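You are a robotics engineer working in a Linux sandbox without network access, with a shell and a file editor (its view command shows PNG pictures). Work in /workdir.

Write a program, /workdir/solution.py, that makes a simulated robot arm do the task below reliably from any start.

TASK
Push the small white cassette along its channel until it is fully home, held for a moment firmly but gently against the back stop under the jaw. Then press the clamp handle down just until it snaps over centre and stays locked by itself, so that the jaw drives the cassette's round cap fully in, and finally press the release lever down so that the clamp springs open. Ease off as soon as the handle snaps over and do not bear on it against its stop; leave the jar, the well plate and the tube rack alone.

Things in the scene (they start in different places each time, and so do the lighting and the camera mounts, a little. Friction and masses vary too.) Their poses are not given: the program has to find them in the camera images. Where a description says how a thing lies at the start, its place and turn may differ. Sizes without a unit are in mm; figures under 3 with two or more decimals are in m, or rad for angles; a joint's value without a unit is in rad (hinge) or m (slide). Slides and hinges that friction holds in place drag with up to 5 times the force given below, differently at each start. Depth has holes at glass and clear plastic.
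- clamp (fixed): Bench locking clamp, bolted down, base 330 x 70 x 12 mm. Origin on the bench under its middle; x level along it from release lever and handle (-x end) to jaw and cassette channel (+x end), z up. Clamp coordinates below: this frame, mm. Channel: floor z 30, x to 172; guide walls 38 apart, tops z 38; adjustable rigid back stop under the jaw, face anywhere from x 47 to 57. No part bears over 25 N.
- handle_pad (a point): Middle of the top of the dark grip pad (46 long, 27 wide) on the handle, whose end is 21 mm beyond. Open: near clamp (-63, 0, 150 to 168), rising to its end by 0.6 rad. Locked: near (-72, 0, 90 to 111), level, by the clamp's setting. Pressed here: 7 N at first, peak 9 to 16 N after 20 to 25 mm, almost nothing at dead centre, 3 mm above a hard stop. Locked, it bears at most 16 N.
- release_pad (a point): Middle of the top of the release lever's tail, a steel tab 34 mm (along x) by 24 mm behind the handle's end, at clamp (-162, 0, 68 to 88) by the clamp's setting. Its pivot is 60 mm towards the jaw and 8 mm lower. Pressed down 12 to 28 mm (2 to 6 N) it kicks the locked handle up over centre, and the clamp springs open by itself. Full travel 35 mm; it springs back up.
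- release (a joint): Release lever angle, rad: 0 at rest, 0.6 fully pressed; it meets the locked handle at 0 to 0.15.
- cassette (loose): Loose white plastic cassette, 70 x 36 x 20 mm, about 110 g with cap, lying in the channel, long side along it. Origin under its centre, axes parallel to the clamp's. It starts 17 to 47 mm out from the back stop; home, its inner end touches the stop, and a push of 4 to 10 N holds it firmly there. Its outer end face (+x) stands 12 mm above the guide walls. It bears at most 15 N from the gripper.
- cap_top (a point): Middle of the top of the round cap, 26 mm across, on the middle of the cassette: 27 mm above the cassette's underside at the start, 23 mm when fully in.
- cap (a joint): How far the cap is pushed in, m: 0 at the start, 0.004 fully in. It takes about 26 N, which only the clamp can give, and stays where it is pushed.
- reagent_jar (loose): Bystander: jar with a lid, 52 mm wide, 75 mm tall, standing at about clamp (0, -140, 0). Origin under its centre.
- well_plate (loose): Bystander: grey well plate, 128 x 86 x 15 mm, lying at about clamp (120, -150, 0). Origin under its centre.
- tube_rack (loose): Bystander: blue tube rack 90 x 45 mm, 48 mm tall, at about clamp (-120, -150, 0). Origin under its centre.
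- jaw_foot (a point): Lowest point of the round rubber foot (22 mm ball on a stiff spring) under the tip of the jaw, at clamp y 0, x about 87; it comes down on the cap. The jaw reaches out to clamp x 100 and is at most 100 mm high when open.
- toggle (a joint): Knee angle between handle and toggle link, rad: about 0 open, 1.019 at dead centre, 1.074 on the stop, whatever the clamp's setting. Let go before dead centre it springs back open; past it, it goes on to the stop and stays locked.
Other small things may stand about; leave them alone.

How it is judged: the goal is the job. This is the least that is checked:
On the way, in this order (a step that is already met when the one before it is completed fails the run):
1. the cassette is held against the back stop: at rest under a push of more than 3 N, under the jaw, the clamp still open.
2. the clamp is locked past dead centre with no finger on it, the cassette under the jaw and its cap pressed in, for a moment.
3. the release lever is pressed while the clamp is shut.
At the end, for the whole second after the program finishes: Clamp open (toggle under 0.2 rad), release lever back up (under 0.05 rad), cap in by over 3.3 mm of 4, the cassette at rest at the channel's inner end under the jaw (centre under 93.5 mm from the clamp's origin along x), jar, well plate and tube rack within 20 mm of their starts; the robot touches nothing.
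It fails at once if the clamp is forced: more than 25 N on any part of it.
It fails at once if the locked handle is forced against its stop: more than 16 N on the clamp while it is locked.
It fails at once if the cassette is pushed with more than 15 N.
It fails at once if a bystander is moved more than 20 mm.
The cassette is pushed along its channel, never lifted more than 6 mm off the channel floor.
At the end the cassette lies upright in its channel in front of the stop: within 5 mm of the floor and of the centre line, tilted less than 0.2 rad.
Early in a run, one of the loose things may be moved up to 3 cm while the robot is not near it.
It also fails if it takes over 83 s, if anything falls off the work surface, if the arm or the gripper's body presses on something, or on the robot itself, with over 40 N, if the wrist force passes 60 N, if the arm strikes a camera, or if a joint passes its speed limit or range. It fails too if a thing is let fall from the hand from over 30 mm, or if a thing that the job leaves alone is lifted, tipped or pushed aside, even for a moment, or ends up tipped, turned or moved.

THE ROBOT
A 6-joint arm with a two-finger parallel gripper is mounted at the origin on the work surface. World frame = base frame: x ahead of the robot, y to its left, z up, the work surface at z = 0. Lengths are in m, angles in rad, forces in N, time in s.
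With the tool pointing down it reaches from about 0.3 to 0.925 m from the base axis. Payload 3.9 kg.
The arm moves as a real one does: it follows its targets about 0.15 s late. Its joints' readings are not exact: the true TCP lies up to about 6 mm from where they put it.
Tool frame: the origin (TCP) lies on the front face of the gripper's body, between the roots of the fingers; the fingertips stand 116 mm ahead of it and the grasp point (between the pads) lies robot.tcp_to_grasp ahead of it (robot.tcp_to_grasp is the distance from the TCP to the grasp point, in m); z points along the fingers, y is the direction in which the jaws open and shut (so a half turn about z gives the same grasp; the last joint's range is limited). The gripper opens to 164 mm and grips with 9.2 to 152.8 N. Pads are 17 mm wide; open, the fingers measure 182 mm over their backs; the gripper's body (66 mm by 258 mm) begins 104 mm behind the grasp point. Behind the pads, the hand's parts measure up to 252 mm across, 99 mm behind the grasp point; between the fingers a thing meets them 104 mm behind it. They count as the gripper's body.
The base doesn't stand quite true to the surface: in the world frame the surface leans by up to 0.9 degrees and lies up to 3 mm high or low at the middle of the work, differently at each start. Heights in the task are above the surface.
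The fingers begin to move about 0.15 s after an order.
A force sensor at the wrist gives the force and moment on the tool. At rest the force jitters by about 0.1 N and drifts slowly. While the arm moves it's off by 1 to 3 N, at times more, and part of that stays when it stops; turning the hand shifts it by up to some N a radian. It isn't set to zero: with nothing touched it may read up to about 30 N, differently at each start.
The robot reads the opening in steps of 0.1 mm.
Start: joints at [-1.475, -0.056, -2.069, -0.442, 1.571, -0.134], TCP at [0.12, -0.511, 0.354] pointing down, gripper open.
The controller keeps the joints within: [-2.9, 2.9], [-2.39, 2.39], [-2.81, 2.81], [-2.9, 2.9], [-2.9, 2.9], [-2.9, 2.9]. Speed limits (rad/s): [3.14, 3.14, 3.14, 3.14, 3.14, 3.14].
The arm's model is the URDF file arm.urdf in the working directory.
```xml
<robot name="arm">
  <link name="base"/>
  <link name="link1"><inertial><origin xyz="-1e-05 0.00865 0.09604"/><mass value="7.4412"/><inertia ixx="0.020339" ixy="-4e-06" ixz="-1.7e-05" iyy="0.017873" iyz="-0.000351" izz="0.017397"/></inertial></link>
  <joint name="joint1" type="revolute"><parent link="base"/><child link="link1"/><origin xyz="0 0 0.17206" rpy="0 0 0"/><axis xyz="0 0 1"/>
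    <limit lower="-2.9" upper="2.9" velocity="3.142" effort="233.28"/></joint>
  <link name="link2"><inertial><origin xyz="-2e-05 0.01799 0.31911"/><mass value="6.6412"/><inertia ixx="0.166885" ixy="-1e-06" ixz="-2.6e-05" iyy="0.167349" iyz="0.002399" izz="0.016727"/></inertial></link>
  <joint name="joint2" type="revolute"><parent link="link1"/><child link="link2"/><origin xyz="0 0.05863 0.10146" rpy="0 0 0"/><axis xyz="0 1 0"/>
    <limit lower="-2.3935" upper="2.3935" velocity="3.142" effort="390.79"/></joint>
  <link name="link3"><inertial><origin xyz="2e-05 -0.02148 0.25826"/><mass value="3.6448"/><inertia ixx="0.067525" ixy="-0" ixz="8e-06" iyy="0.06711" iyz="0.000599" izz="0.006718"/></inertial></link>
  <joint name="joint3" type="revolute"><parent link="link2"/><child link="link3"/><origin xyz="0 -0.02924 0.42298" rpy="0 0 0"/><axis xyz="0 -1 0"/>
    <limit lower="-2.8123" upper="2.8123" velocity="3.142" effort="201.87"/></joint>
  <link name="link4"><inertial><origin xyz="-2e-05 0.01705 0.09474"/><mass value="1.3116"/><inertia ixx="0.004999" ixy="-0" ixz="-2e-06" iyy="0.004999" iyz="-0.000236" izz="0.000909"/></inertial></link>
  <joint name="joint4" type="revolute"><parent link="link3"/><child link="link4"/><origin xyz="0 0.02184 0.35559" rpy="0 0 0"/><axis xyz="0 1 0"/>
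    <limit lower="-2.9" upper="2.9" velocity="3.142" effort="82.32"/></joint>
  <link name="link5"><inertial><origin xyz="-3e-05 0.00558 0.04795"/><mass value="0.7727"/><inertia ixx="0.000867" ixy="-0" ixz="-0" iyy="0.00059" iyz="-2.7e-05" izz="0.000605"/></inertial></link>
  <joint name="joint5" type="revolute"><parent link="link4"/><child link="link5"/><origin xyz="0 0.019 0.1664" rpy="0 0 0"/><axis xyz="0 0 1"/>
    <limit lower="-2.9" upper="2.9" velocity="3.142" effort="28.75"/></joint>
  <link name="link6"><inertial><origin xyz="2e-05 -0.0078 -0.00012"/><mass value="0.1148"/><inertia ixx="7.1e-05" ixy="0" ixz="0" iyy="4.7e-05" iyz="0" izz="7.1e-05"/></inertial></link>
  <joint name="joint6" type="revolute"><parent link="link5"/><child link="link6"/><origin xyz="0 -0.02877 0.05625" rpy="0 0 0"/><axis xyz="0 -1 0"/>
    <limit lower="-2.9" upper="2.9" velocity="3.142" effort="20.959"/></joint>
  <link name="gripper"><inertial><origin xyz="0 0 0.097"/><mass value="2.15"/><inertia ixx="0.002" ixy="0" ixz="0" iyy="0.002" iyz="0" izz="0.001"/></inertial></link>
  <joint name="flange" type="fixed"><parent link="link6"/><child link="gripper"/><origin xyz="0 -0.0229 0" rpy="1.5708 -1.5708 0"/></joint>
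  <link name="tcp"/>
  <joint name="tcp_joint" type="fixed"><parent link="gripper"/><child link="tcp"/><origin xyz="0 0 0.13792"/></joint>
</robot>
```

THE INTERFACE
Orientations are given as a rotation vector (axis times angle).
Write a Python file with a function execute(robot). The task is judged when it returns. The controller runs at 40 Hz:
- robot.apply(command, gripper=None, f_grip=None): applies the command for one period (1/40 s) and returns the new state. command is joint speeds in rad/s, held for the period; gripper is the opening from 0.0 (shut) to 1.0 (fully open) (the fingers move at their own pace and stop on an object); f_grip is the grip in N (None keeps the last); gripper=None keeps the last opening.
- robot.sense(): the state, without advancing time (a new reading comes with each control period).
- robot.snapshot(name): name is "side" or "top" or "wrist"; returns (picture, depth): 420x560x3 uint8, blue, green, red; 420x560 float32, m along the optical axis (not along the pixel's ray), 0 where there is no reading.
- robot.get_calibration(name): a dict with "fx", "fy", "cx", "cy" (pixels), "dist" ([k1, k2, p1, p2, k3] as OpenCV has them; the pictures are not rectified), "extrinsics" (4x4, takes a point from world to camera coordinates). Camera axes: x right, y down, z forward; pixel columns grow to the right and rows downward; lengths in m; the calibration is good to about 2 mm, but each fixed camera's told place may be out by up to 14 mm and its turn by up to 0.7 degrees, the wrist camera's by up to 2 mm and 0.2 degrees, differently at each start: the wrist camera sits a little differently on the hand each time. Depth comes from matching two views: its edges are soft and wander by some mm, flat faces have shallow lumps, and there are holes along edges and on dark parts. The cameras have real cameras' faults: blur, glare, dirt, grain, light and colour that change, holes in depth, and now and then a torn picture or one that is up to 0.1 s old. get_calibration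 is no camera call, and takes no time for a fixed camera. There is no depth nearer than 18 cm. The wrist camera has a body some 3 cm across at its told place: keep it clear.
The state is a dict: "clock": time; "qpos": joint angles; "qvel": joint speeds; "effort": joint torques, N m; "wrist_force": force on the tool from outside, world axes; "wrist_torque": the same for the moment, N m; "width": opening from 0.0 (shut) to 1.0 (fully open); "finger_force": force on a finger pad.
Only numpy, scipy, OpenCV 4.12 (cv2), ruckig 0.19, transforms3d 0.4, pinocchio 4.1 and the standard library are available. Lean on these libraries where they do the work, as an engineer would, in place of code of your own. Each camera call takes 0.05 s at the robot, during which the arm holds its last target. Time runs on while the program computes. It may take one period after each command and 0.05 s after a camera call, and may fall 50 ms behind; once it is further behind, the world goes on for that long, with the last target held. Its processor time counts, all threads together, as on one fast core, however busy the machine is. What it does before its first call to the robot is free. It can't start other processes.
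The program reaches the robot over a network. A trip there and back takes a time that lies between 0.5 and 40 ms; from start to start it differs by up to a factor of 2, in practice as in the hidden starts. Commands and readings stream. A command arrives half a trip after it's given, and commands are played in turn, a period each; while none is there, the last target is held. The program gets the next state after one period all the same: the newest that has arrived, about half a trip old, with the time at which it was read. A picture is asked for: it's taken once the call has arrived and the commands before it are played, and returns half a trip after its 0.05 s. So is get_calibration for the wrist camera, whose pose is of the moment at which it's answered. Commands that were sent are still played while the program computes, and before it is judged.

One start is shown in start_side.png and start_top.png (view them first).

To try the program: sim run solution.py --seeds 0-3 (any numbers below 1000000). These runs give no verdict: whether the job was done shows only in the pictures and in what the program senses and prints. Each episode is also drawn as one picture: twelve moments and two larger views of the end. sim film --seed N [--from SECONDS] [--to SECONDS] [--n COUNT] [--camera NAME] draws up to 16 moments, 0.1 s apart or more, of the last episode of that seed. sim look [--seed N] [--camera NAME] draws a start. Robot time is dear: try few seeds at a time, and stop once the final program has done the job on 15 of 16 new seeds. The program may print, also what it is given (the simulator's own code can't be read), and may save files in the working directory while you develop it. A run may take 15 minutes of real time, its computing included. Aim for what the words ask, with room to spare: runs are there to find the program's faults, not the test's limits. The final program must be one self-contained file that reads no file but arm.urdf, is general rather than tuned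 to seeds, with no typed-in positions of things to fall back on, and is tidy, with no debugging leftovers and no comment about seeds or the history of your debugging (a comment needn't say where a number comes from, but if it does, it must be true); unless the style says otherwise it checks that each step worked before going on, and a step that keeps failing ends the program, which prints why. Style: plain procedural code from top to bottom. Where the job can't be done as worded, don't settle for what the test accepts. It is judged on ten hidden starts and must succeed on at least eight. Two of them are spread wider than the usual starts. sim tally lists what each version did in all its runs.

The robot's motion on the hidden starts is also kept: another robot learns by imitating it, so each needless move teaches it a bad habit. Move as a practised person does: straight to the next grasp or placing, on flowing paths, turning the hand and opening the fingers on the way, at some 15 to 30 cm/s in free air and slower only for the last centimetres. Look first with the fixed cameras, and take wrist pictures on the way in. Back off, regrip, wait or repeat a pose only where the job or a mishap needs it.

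View /workdir/start_side.png

View /workdir/start_top.png

```bash
cd /workdir; ls -la; cat arm.urdf | head -5; sim --help; nproc
```

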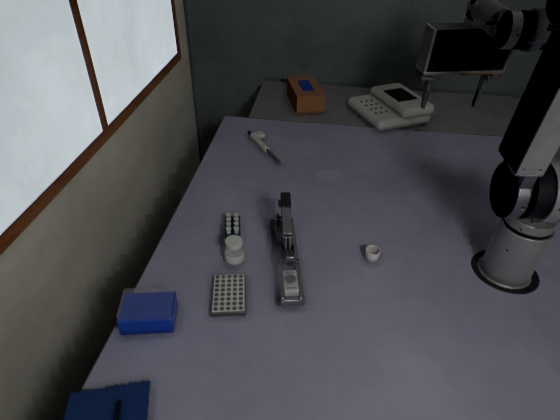

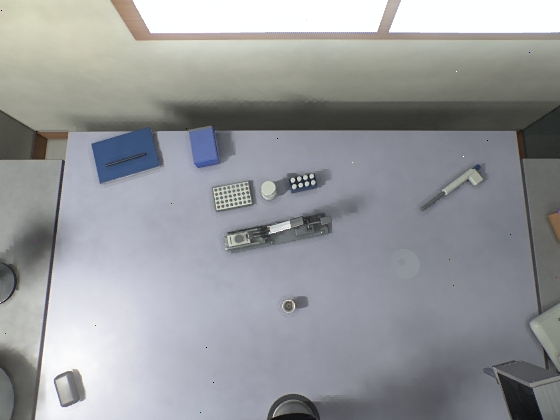

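```text
total 468
drwxr-xr-x  3 agent agent   4096 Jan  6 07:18 .
drwxr-xr-x 23 root  root    4096 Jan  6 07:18 ..
-rw-r--r--  1 agent agent   3058 Jan  1  1970 arm.urdf
drwxr-xr-x  2 agent agent   4096 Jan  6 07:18 pics
-rw-r--r--  1 agent agent 223363 Jan  1  1970 start_side.png
-rw-r--r--  1 agent agent 235166 Jan  1  1970 start_top.png
<robot name="arm">
  <link name="base"/>
  <link name="link1"><inertial><origin xyz="-1e-05 0.00865 0.09604"/><mass value="7.4412"/><inertia ixx="0.020339" ixy="-4e-06" ixz="-1.7e-05" iyy="0.017873" iyz="-0.000351" izz="0.017397"/></inertial></link>
  <joint name="joint1" type="revolute"><parent link="base"/><child link="link1"/><origin xyz="0 0 0.17206" rpy="0 0 0"/><axis xyz="0 0 1"/>
    <limit lower="-2.9" upper="2.9" velocity="3.142" effort="233.28"/></joint>
usage: sim [-h] {run,look,film,tally} ...

positional arguments:
  {run,look,film,tally}

options:
  -h, --help            show this help message and exit
4
```

```bash
cd /workdir; sim run --help; sim look --help; sim film --help; mkdir -p data; cat > grab.py <<'E'
import numpy as np, pickle, time, os
def execute(robot):
    d={}
    for n in ['top','side','wrist']:
        d[n]=(robot.snapshot(n),robot.get_calibration(n))
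    d['s']=robot.sense()
    print(d['s'], robot.tcp_to_grasp, [x for x in dir(robot) if x[0]!='_'])
    for n in ['top','side','wrist']: print(n,d[n][1])
    k=0
    while os.path.exists(f'data/g{k}.pkl'): k+=1
    pickle.dump(d,open(f'data/g{k}.pkl','wb')); print(k)
E
sim run grab.py --seeds 0-1; ls data pics
```

```text
usage: sim run [-h] [--seeds SEEDS] [--film] program

positional arguments:
  program

options:
  -h, --help     show this help message and exit
  --seeds SEEDS
  --film
usage: sim look [-h] [--seed SEED] [--camera CAMERA]

options:
  -h, --help       show this help message and exit
  --seed SEED
  --camera CAMERA
usage: sim film [-h] [--seed SEED] [--from START] [--to STOP] [--n N]
                [--camera CAMERA]

options:
  -h, --help       show this help message and exit
  --seed SEED
  --from START
  --to STOP
  --n N
  --camera CAMERA
seed 0: ran (1.45 s)
  peaks (forces smoothed over 0.04 s; joint_speed as a share of its limit): {'wrist_N': 0.04, 'joint_speed': 0.0}
  printed:
    {'clock': 0.15, 'qpos': array([-1.47520581, -0.05597738, -2.06954775, -0.44137912,  1.57081009,
           -0.13419868]), 'qvel': array([ 0.00012198,  0.0010065 , -0.00011785, -0.00102149,  0.00288708,
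            0.00181768]), 'effort': array([-8.19875884e-02, -2.63338434e+01,  2.97265104e+01, -7.82914135e+00,
           -1.69138048e-03,  2.28888986e-02]), 'wrist_force': array([  3.33978187,   6.57062511, -10.94359101]), 'wrist_torque': array([ 0.23167901, -0.00387178,  0.06255579]), 'finger_force': 0.0, 'width': 0.9998780933804704} 0.1042 ['Unreachable', 'apply', 'get_calibration', 'sense', 'snapshot', 'tcp_to_grasp']
    top {'fx': 377.475, 'fy': 377.06666666666666, 'cx': 287.94083333333333, 'cy': 210.02499999999998, 'dist': array([-5.457e-02,  6.415e-02,  2.800e-04, -1.000e-05, -2.073e-02]), 'extrinsics': array([[-0.01297734, -0.99988965, -0.00723052,  0.01867259],
           [-0.98180758,  0.01411193, -0.18935343,  0.64849543],
           [ 0.18943457,  0.00464167, -0.98188237,  1.14025787],
           [ 0.        ,  0.        ,  0.        ,  1.        ]])}
    side {'fx': 437.675, 'fy': 437.675, 'cx': 276.96250000000003, 'cy': 208.625, 'dist': array([0.069, 0.   , 0.   , 0.   , 0.   ]), 'extrinsics': array([[-0.98993756, -0.1400052 ,  0.02054698,  0.62672598],
           [-0.10423128,  0.62324496, -0.77504939,  0.14166833],
           [ 0.09570514, -0.76939214, -0.63156651,  1.16192556],
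           [ 0.        ,  0.        ,  0.        ,  1.        ]])}
    wrist {'fx': 343.96250000000003, 'fy': 343.53375, 'cx': 281.45125, 'cy': 210.8125, 'dist': array([-5.357e-02,  5.939e-02, -7.800e-04, -1.000e-05, -2.017e-02]), 'extrinsics': array([[-9.73796373e-01, -2.27421247e-01, -4.48119204e-04,
             7.12690400e-03],
           [-2.21510667e-01,  9.48037817e-01,  2.28379775e-01,
             4.80480052e-01],
           [-5.15135793e-02,  2.22494660e-01, -9.73572020e-01,
             5.96942958e-01],
           [ 0.00000000e+00,  0.00000000e+00,  0.00000000e+00,
             1.00000000e+00]])}
    0
seed 1: ran (1.45 s)
  peaks (forces smoothed over 0.04 s; joint_speed as a share of its limit): {'wrist_N': 0.05, 'joint_speed': 0.0}
  printed:
    {'clock': 0.15, 'qpos': array([-1.4752083 , -0.05598173, -2.06954159, -0.44137057,  1.57079963,
           -0.13419358]), 'qvel': array([-0.00019686,  0.00115944,  0.00019997,  0.00030394,  0.00193443,
           -0.00068713]), 'effort': array([ 3.44579628e-01, -2.66499889e+01,  2.96149836e+01, -7.80934443e+00,
            4.82103512e-02, -1.97089226e-02]), 'wrist_force': array([ 1.05075261, -6.14395639, -2.81820129]), 'wrist_torque': array([ 0.01875629, -0.00588913,  0.02779776]), 'finger_force': 0.0, 'width': 0.9998780933804704} 0.1042 ['Unreachable', 'apply', 'get_calibration', 'sense', 'snapshot', 'tcp_to_grasp']
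    top {'fx': 377.475, 'fy': 377.06666666666666, 'cx': 287.94083333333333, 'cy': 210.02499999999998, 'dist': array([-5.457e-02,  6.415e-02,  2.800e-04, -1.000e-05, -2.073e-02]), 'extrinsics': array([[-0.041609  , -0.99904842, -0.01307448,  0.06264632],
           [-0.9816181 ,  0.04331559, -0.1858754 ,  0.63373508],
           [ 0.18626486,  0.00510006, -0.98248633,  1.15896652],
           [ 0.        ,  0.        ,  0.        ,  1.        ]])}
    side {'fx': 437.675, 'fy': 437.675, 'cx': 276.96250000000003, 'cy': 208.625, 'dist': array([0.069, 0.   , 0.   , 0.   , 0.   ]), 'extrinsics': array([[-0.99434298, -0.10620831, -0.00135414,  0.62919122],
           [-0.06564548,  0.62450846, -0.77825436,  0.11491941],
           [ 0.08350275, -0.77376287, -0.6279477 ,  1.18829745],
           [ 0.        ,  0.        ,  0.        ,  1.        ]])}
    wrist {'fx': 343.96250000000003, 'fy': 343.53375, 'cx': 281.45125, 'cy': 210.8125, 'dist': array([-5.357e-02,  5.939e-02, -7.800e-04, -1.000e-05, -2.017e-02]), 'extrinsics': array([[-9.73797428e-01, -2.27416740e-01, -4.42689709e-04,
             7.12352418e-03],
           [-2.21505024e-01,  9.48038919e-01,  2.28380673e-01,
             4.80480575e-01],
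           [-5.15179013e-02,  2.22494570e-01, -9.73571811e-01,
             5.96945060e-01],
           [ 0.00000000e+00,  0.00000000e+00,  0.00000000e+00,
             1.00000000e+00]])}
    1
2 run
data:
g0.pkl
g1.pkl

pics:
```

```bash
cd /workdir; sed -i '/print/d' grab.py; echo "    pickle.dump(d,open(f'data/g{k}.pkl','wb'))" >> grab.py; sim run grab.py --seeds 2-11 | tail -3; ls data; cat > v.py <<'E'
import pickle,cv2,numpy as np
for n in ['top','side']:
    ims=[pickle.load(open(f'data/g{k}.pkl','rb'))[n][0][0] for k in range(12)]
    cv2.imwrite(f'pics/{n}.png',np.vstack([np.hstack(ims[i:i+3]) for i in range(0,12,3)]))
E
python3 v.py
```

View /workdir/pics/top.png

View /workdir/pics/side.png

```text
seed 11: ran (1.45 s)
  peaks (forces smoothed over 0.04 s; joint_speed as a share of its limit): {'wrist_N': 0.03, 'joint_speed': 0.0}
10 run
g0.pkl
g1.pkl
g10.pkl
g11.pkl
g2.pkl
g3.pkl
g4.pkl
g5.pkl
g6.pkl
g7.pkl
g8.pkl
g9.pkl
```

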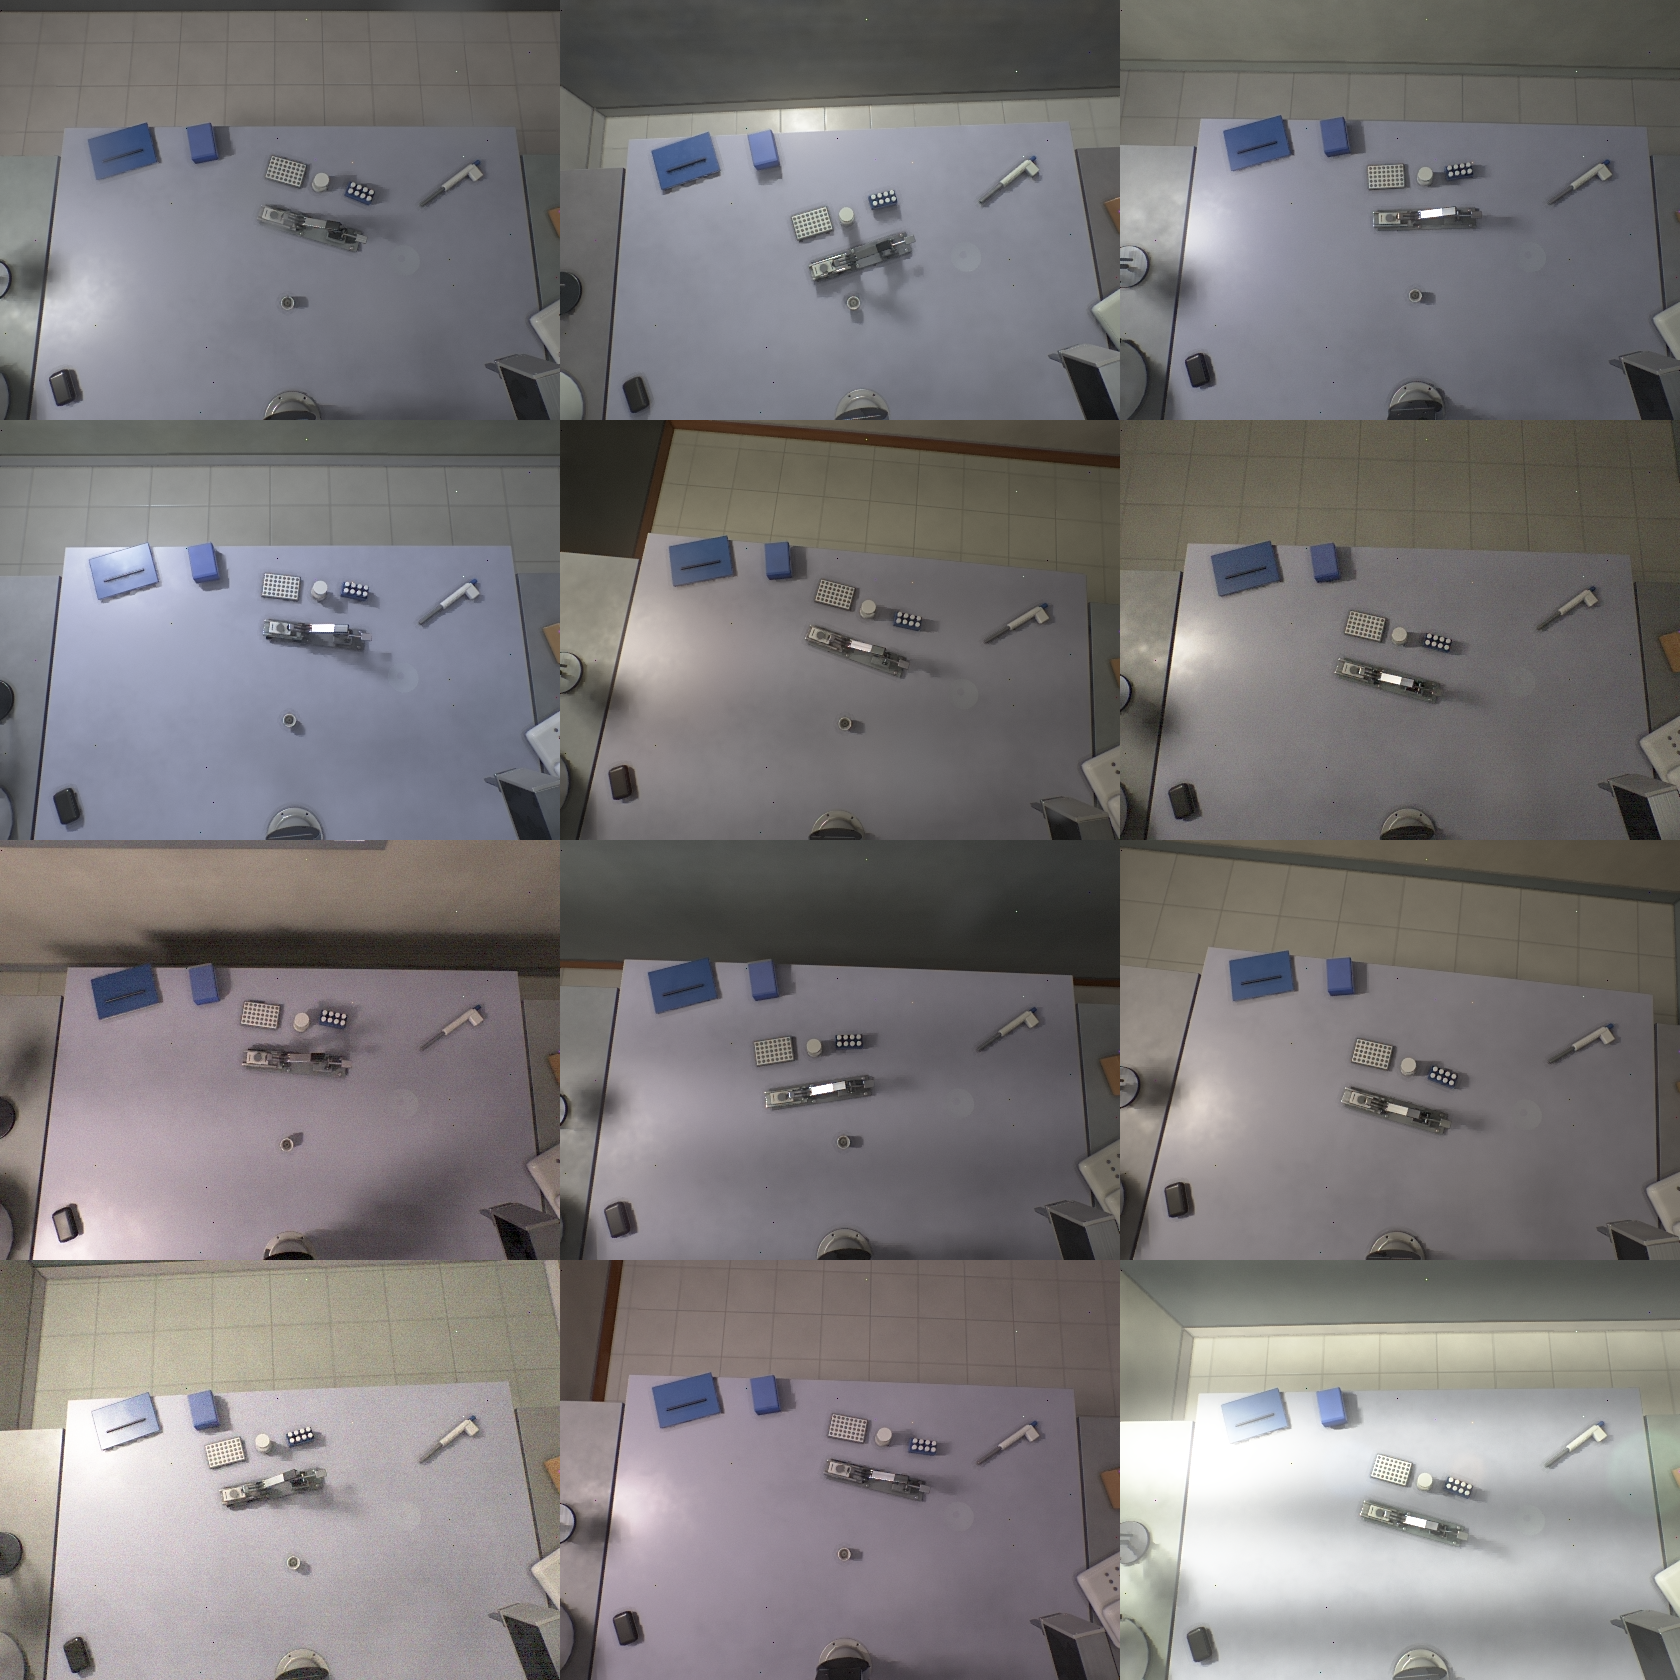

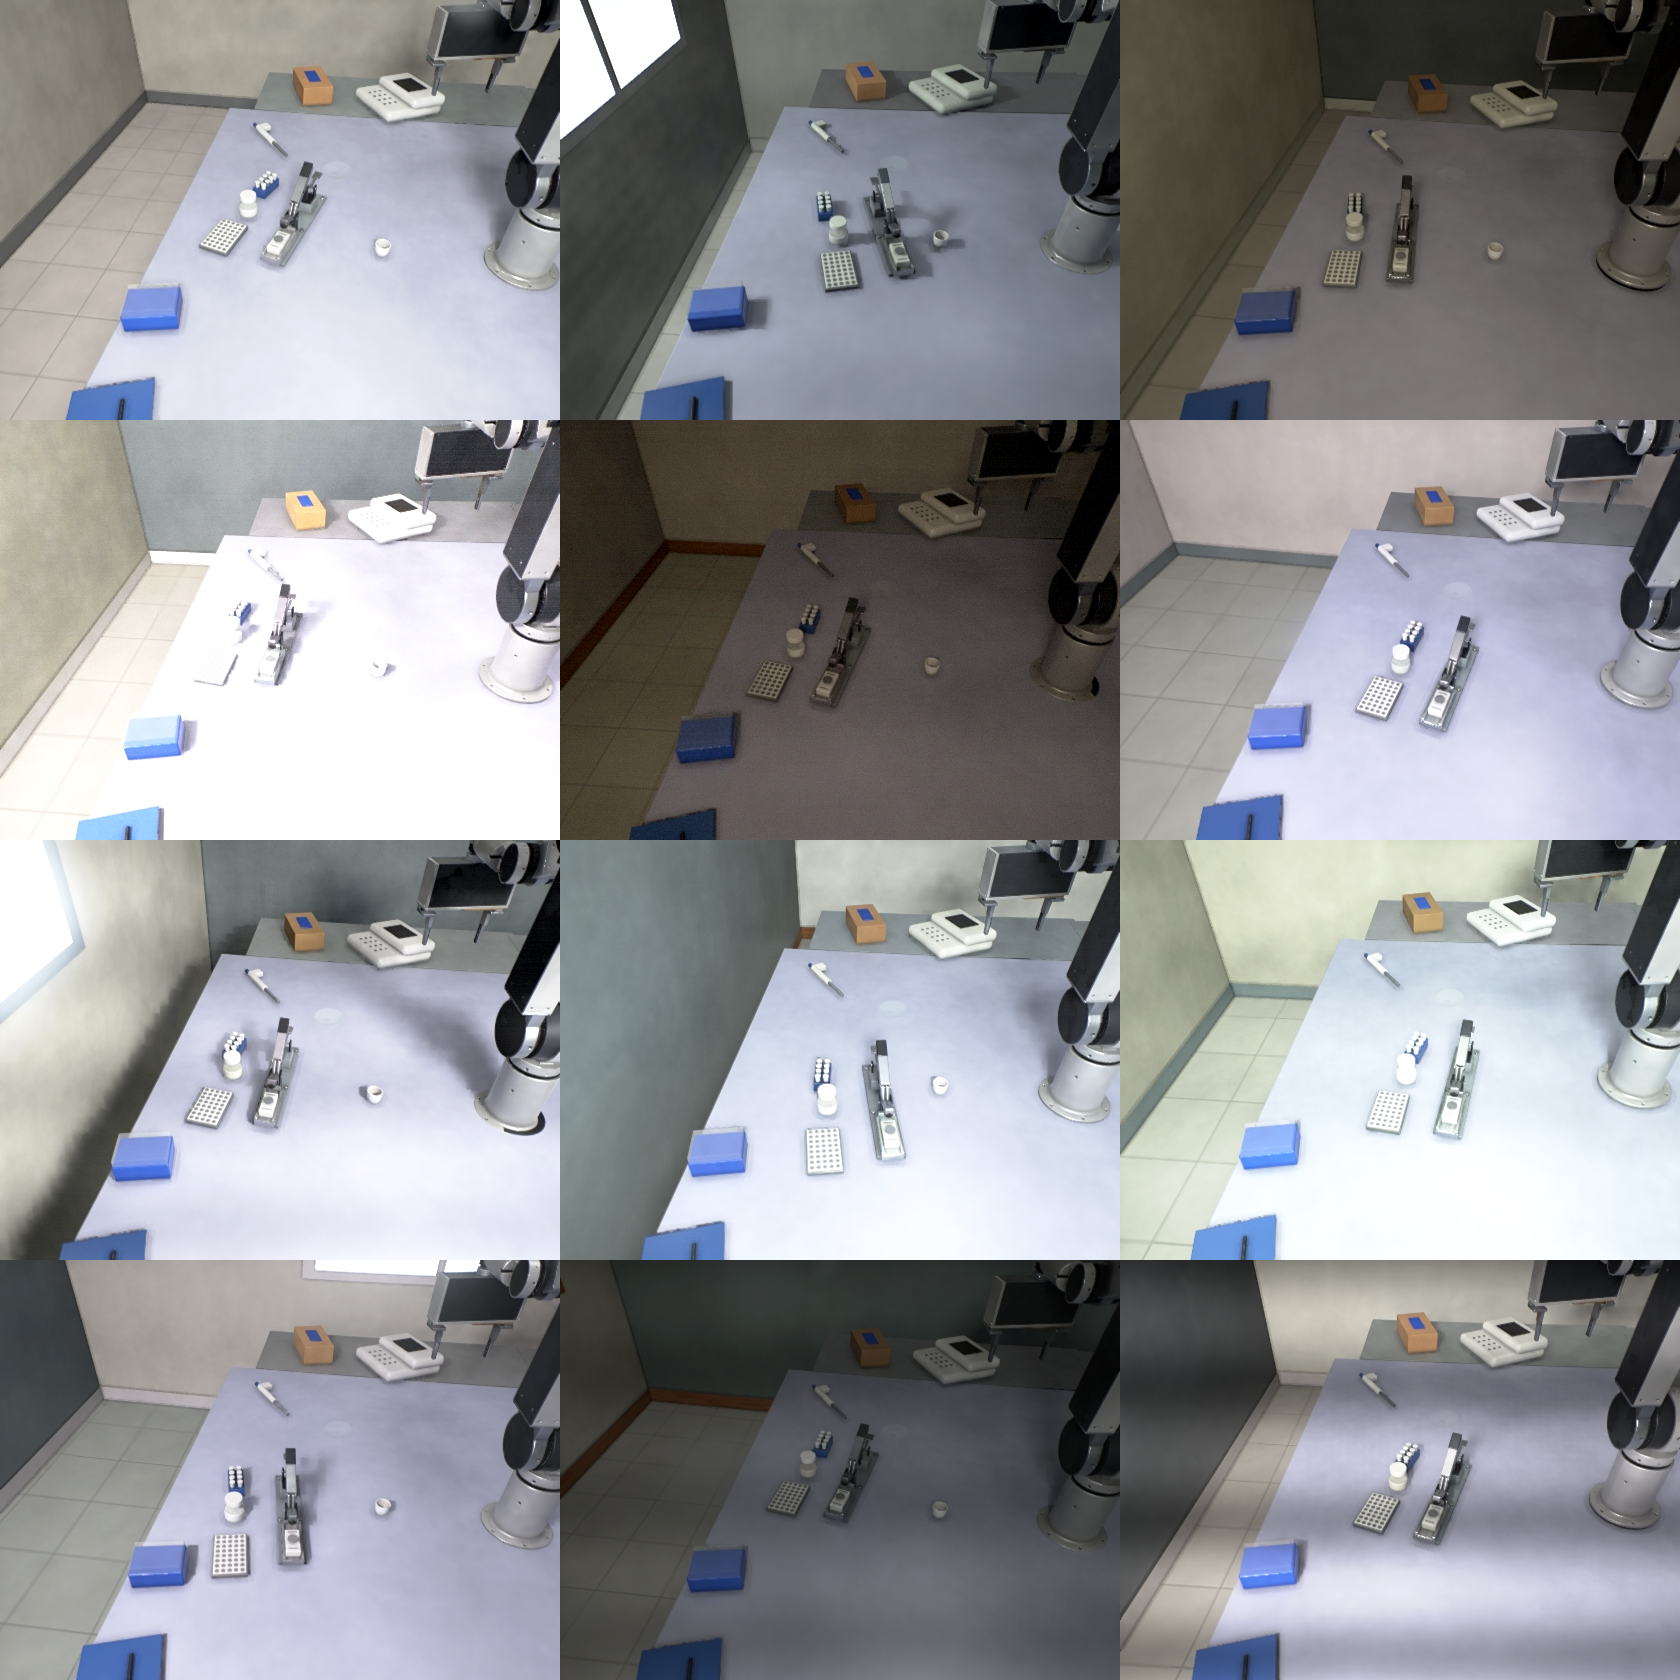

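```bash
cd /workdir; cat > u.py <<'E'
import pickle,cv2,numpy as np
def cloud(depth,c):
    K=np.array([[c['fx'],0,c['cx']],[0,c['fy'],c['cy']],[0,0,1]])
    v,u=np.mgrid[:420,:560]
    xy=cv2.undistortPoints(np.stack([u,v],-1).reshape(-1,1,2).astype(np.float32),K,np.array(c['dist'])).reshape(420,560,2)
    P=np.dstack([xy*depth[...,None],depth]); T=np.linalg.inv(c['extrinsics'])
    return P@T[:3,:3].T+T[:3,3]
def col(z,ok,lo=-.02,hi=.18):
    im=cv2.applyColorMap(np.clip((z-lo)/(hi-lo)*255,0,255).astype(np.uint8),cv2.COLORMAP_TURBO); im[~ok]=0; return im
E
cat > v.py <<'E'
from u import *
rows=[]
for k in [0,1,3,11]:
    d=pickle.load(open(f'data/g{k}.pkl','rb')); r=[]
    for n,sl in [('top',np.s_[140:300,210:390]),('side',np.s_[150:310,200:380])]:
        (im,dp),c=d[n]; P=cloud(dp,c)
        r+=[im[sl],col(P[...,2],dp>0)[sl]]
    rows.append(np.hstack(r))
cv2.imwrite('pics/a.png',cv2.resize(np.vstack(rows),None,fx=2.4,fy=2.4,interpolation=0))
(im,dp),c=d['wrist']
cv2.imwrite('pics/b.png',np.hstack([im,col(dp,dp>0,0.1,0.7)]))
E
python3 v.py
```

View /workdir/pics/a.png

View /workdir/pics/b.png

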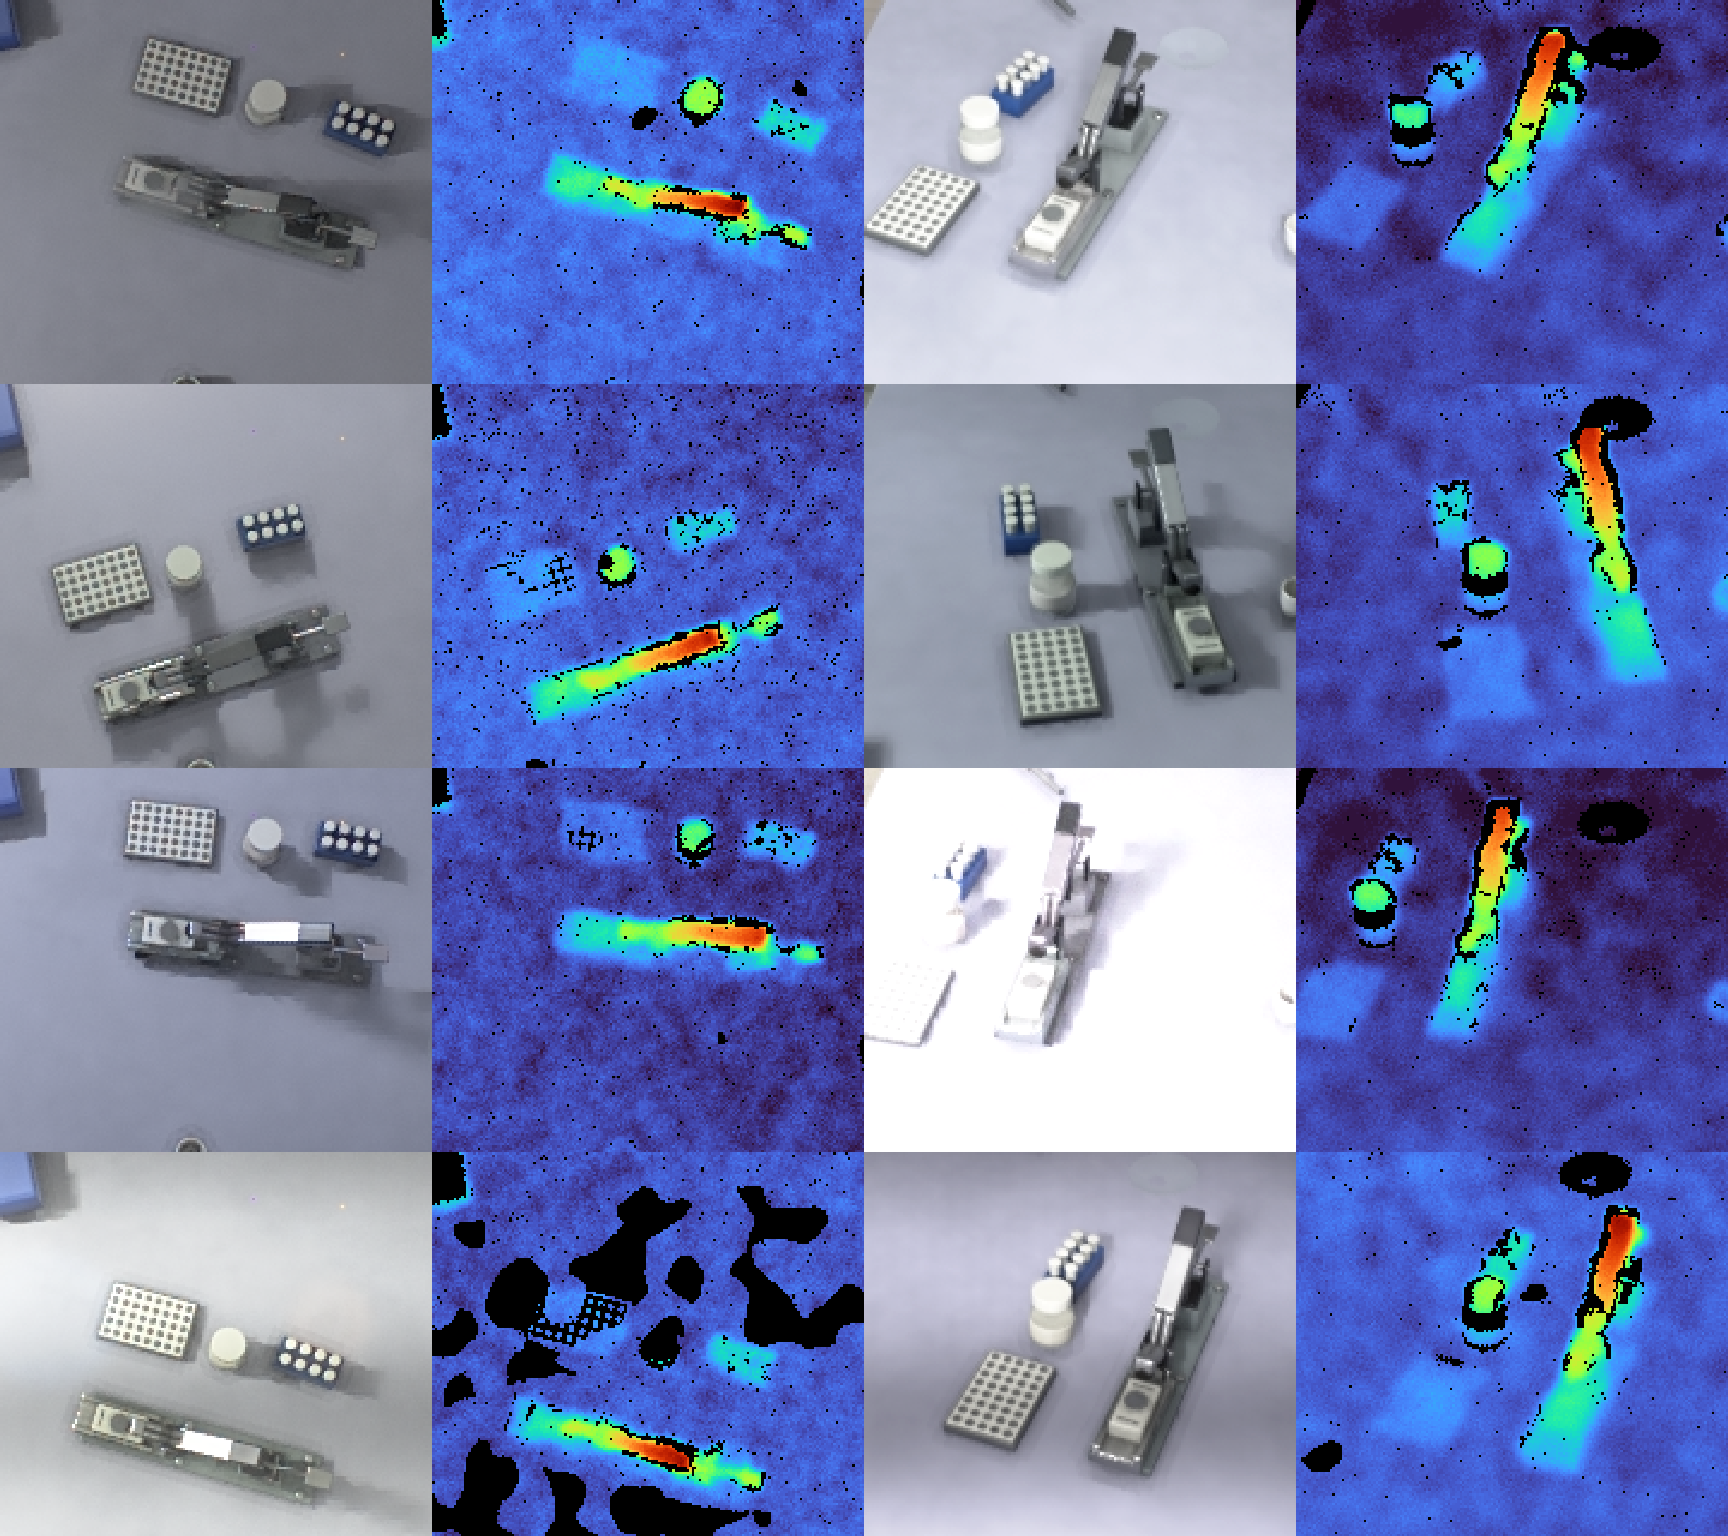

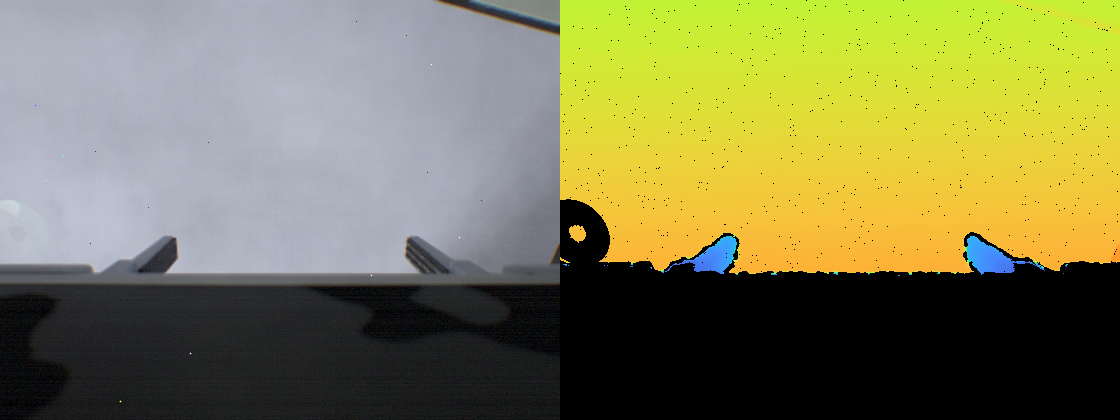

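```bash
cd /workdir; cat > v.py <<'E'
from u import *
import pinocchio as pin
np.set_printoptions(precision=4,suppress=True)
m=pin.buildModelFromUrdf('arm.urdf');D=m.createData();F=m.getFrameId('tcp')
for k in range(12):
    d=pickle.load(open(f'data/g{k}.pkl','rb'))
    pin.framesForwardKinematics(m,D,d['s']['qpos']);T=D.oMf[F].homogeneous
    (im,dp),c=d['wrist']
    if k==0:
        print(T);print(np.linalg.inv(T)@np.linalg.inv(c['extrinsics']))
        for n in ['top','side']: print(np.linalg.inv(d[n][1]['extrinsics'])[:3,3])
    P=cloud(dp,c);Q=(P-T[:3,3])@T[:3,:3]
    ok=(dp>0)&(dp<.3)
    s=''
    for sg in (1,-1):
        q=Q[ok&(Q[...,1]*sg>0)]; t=q[q[:,2]>np.percentile(q[:,2],90)]; s+=str(t.mean(0))
    p=P[(dp>.4)&(abs(P[...,2])<.02)&(P[...,1]>-.6)];co=np.linalg.lstsq(np.c_[p[:,:2]-p[:,:2].mean(0),np.ones(len(p))],p[:,2],rcond=None)[0]
    print(k,s,co)
E
python3 v.py
```

```text
[[ 0.2278 -0.9737 -0.0001  0.1195]
 [-0.9737 -0.2278  0.0014 -0.5109]
 [-0.0014 -0.0002 -1.      0.3536]
 [ 0.      0.      0.      1.    ]]
[[-0.0004 -0.9739 -0.227   0.0792]
 [ 1.     -0.0003 -0.0003 -0.0067]
 [ 0.0002 -0.227   0.9739 -0.118 ]
 [ 0.      0.      0.      1.    ]]
[0.4209 0.0042 1.2425]
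[0.524  0.8934 0.8308]
0 [-0.0073  0.0868  0.1212][-0.0092 -0.0922  0.1248] [ 0.0028  0.0206 -0.0055]
1 [-0.0056  0.0982  0.1241][-0.0114 -0.0904  0.1297] [-0.0113  0.0111  0.0019]
2 [-0.0038  0.0936  0.121 ][-0.007  -0.096   0.1283] [ 0.0162  0.017  -0.0116]
3 [-0.0011  0.0972  0.1151][-0.0016 -0.0948  0.1237] [ 0.0001  0.0247 -0.0121]
4 [-0.0036  0.1015  0.1238][-0.0049 -0.0955  0.1276] [-0.008   0.0095  0.0004]
5 [-0.0097  0.0941  0.1216][-0.0046 -0.0886  0.1212] [ 0.0019  0.0211 -0.0083]
6 [-0.006   0.095   0.1217][-0.0077 -0.097   0.1241] [-0.0092  0.0145  0.0058]
7 [-0.0045  0.0926  0.1228][-0.0095 -0.0993  0.125 ] [-0.0065  0.0102 -0.0018]
8 [-0.0077  0.093   0.1264][-0.0084 -0.1041  0.1262] [ 0.0063  0.0255 -0.0124]
9 [-0.0059  0.0936  0.1262][-0.0017 -0.0896  0.1189] [-0.0096  0.0037  0.0008]
10 [-0.0035  0.0909  0.1204][-0.0042 -0.0936  0.1206] [-0.008   0.0171 -0.0005]
11 [-0.0058  0.0906  0.1194][-0.0061 -0.0936  0.1255] [ 0.0034  0.006  -0.0054]
```

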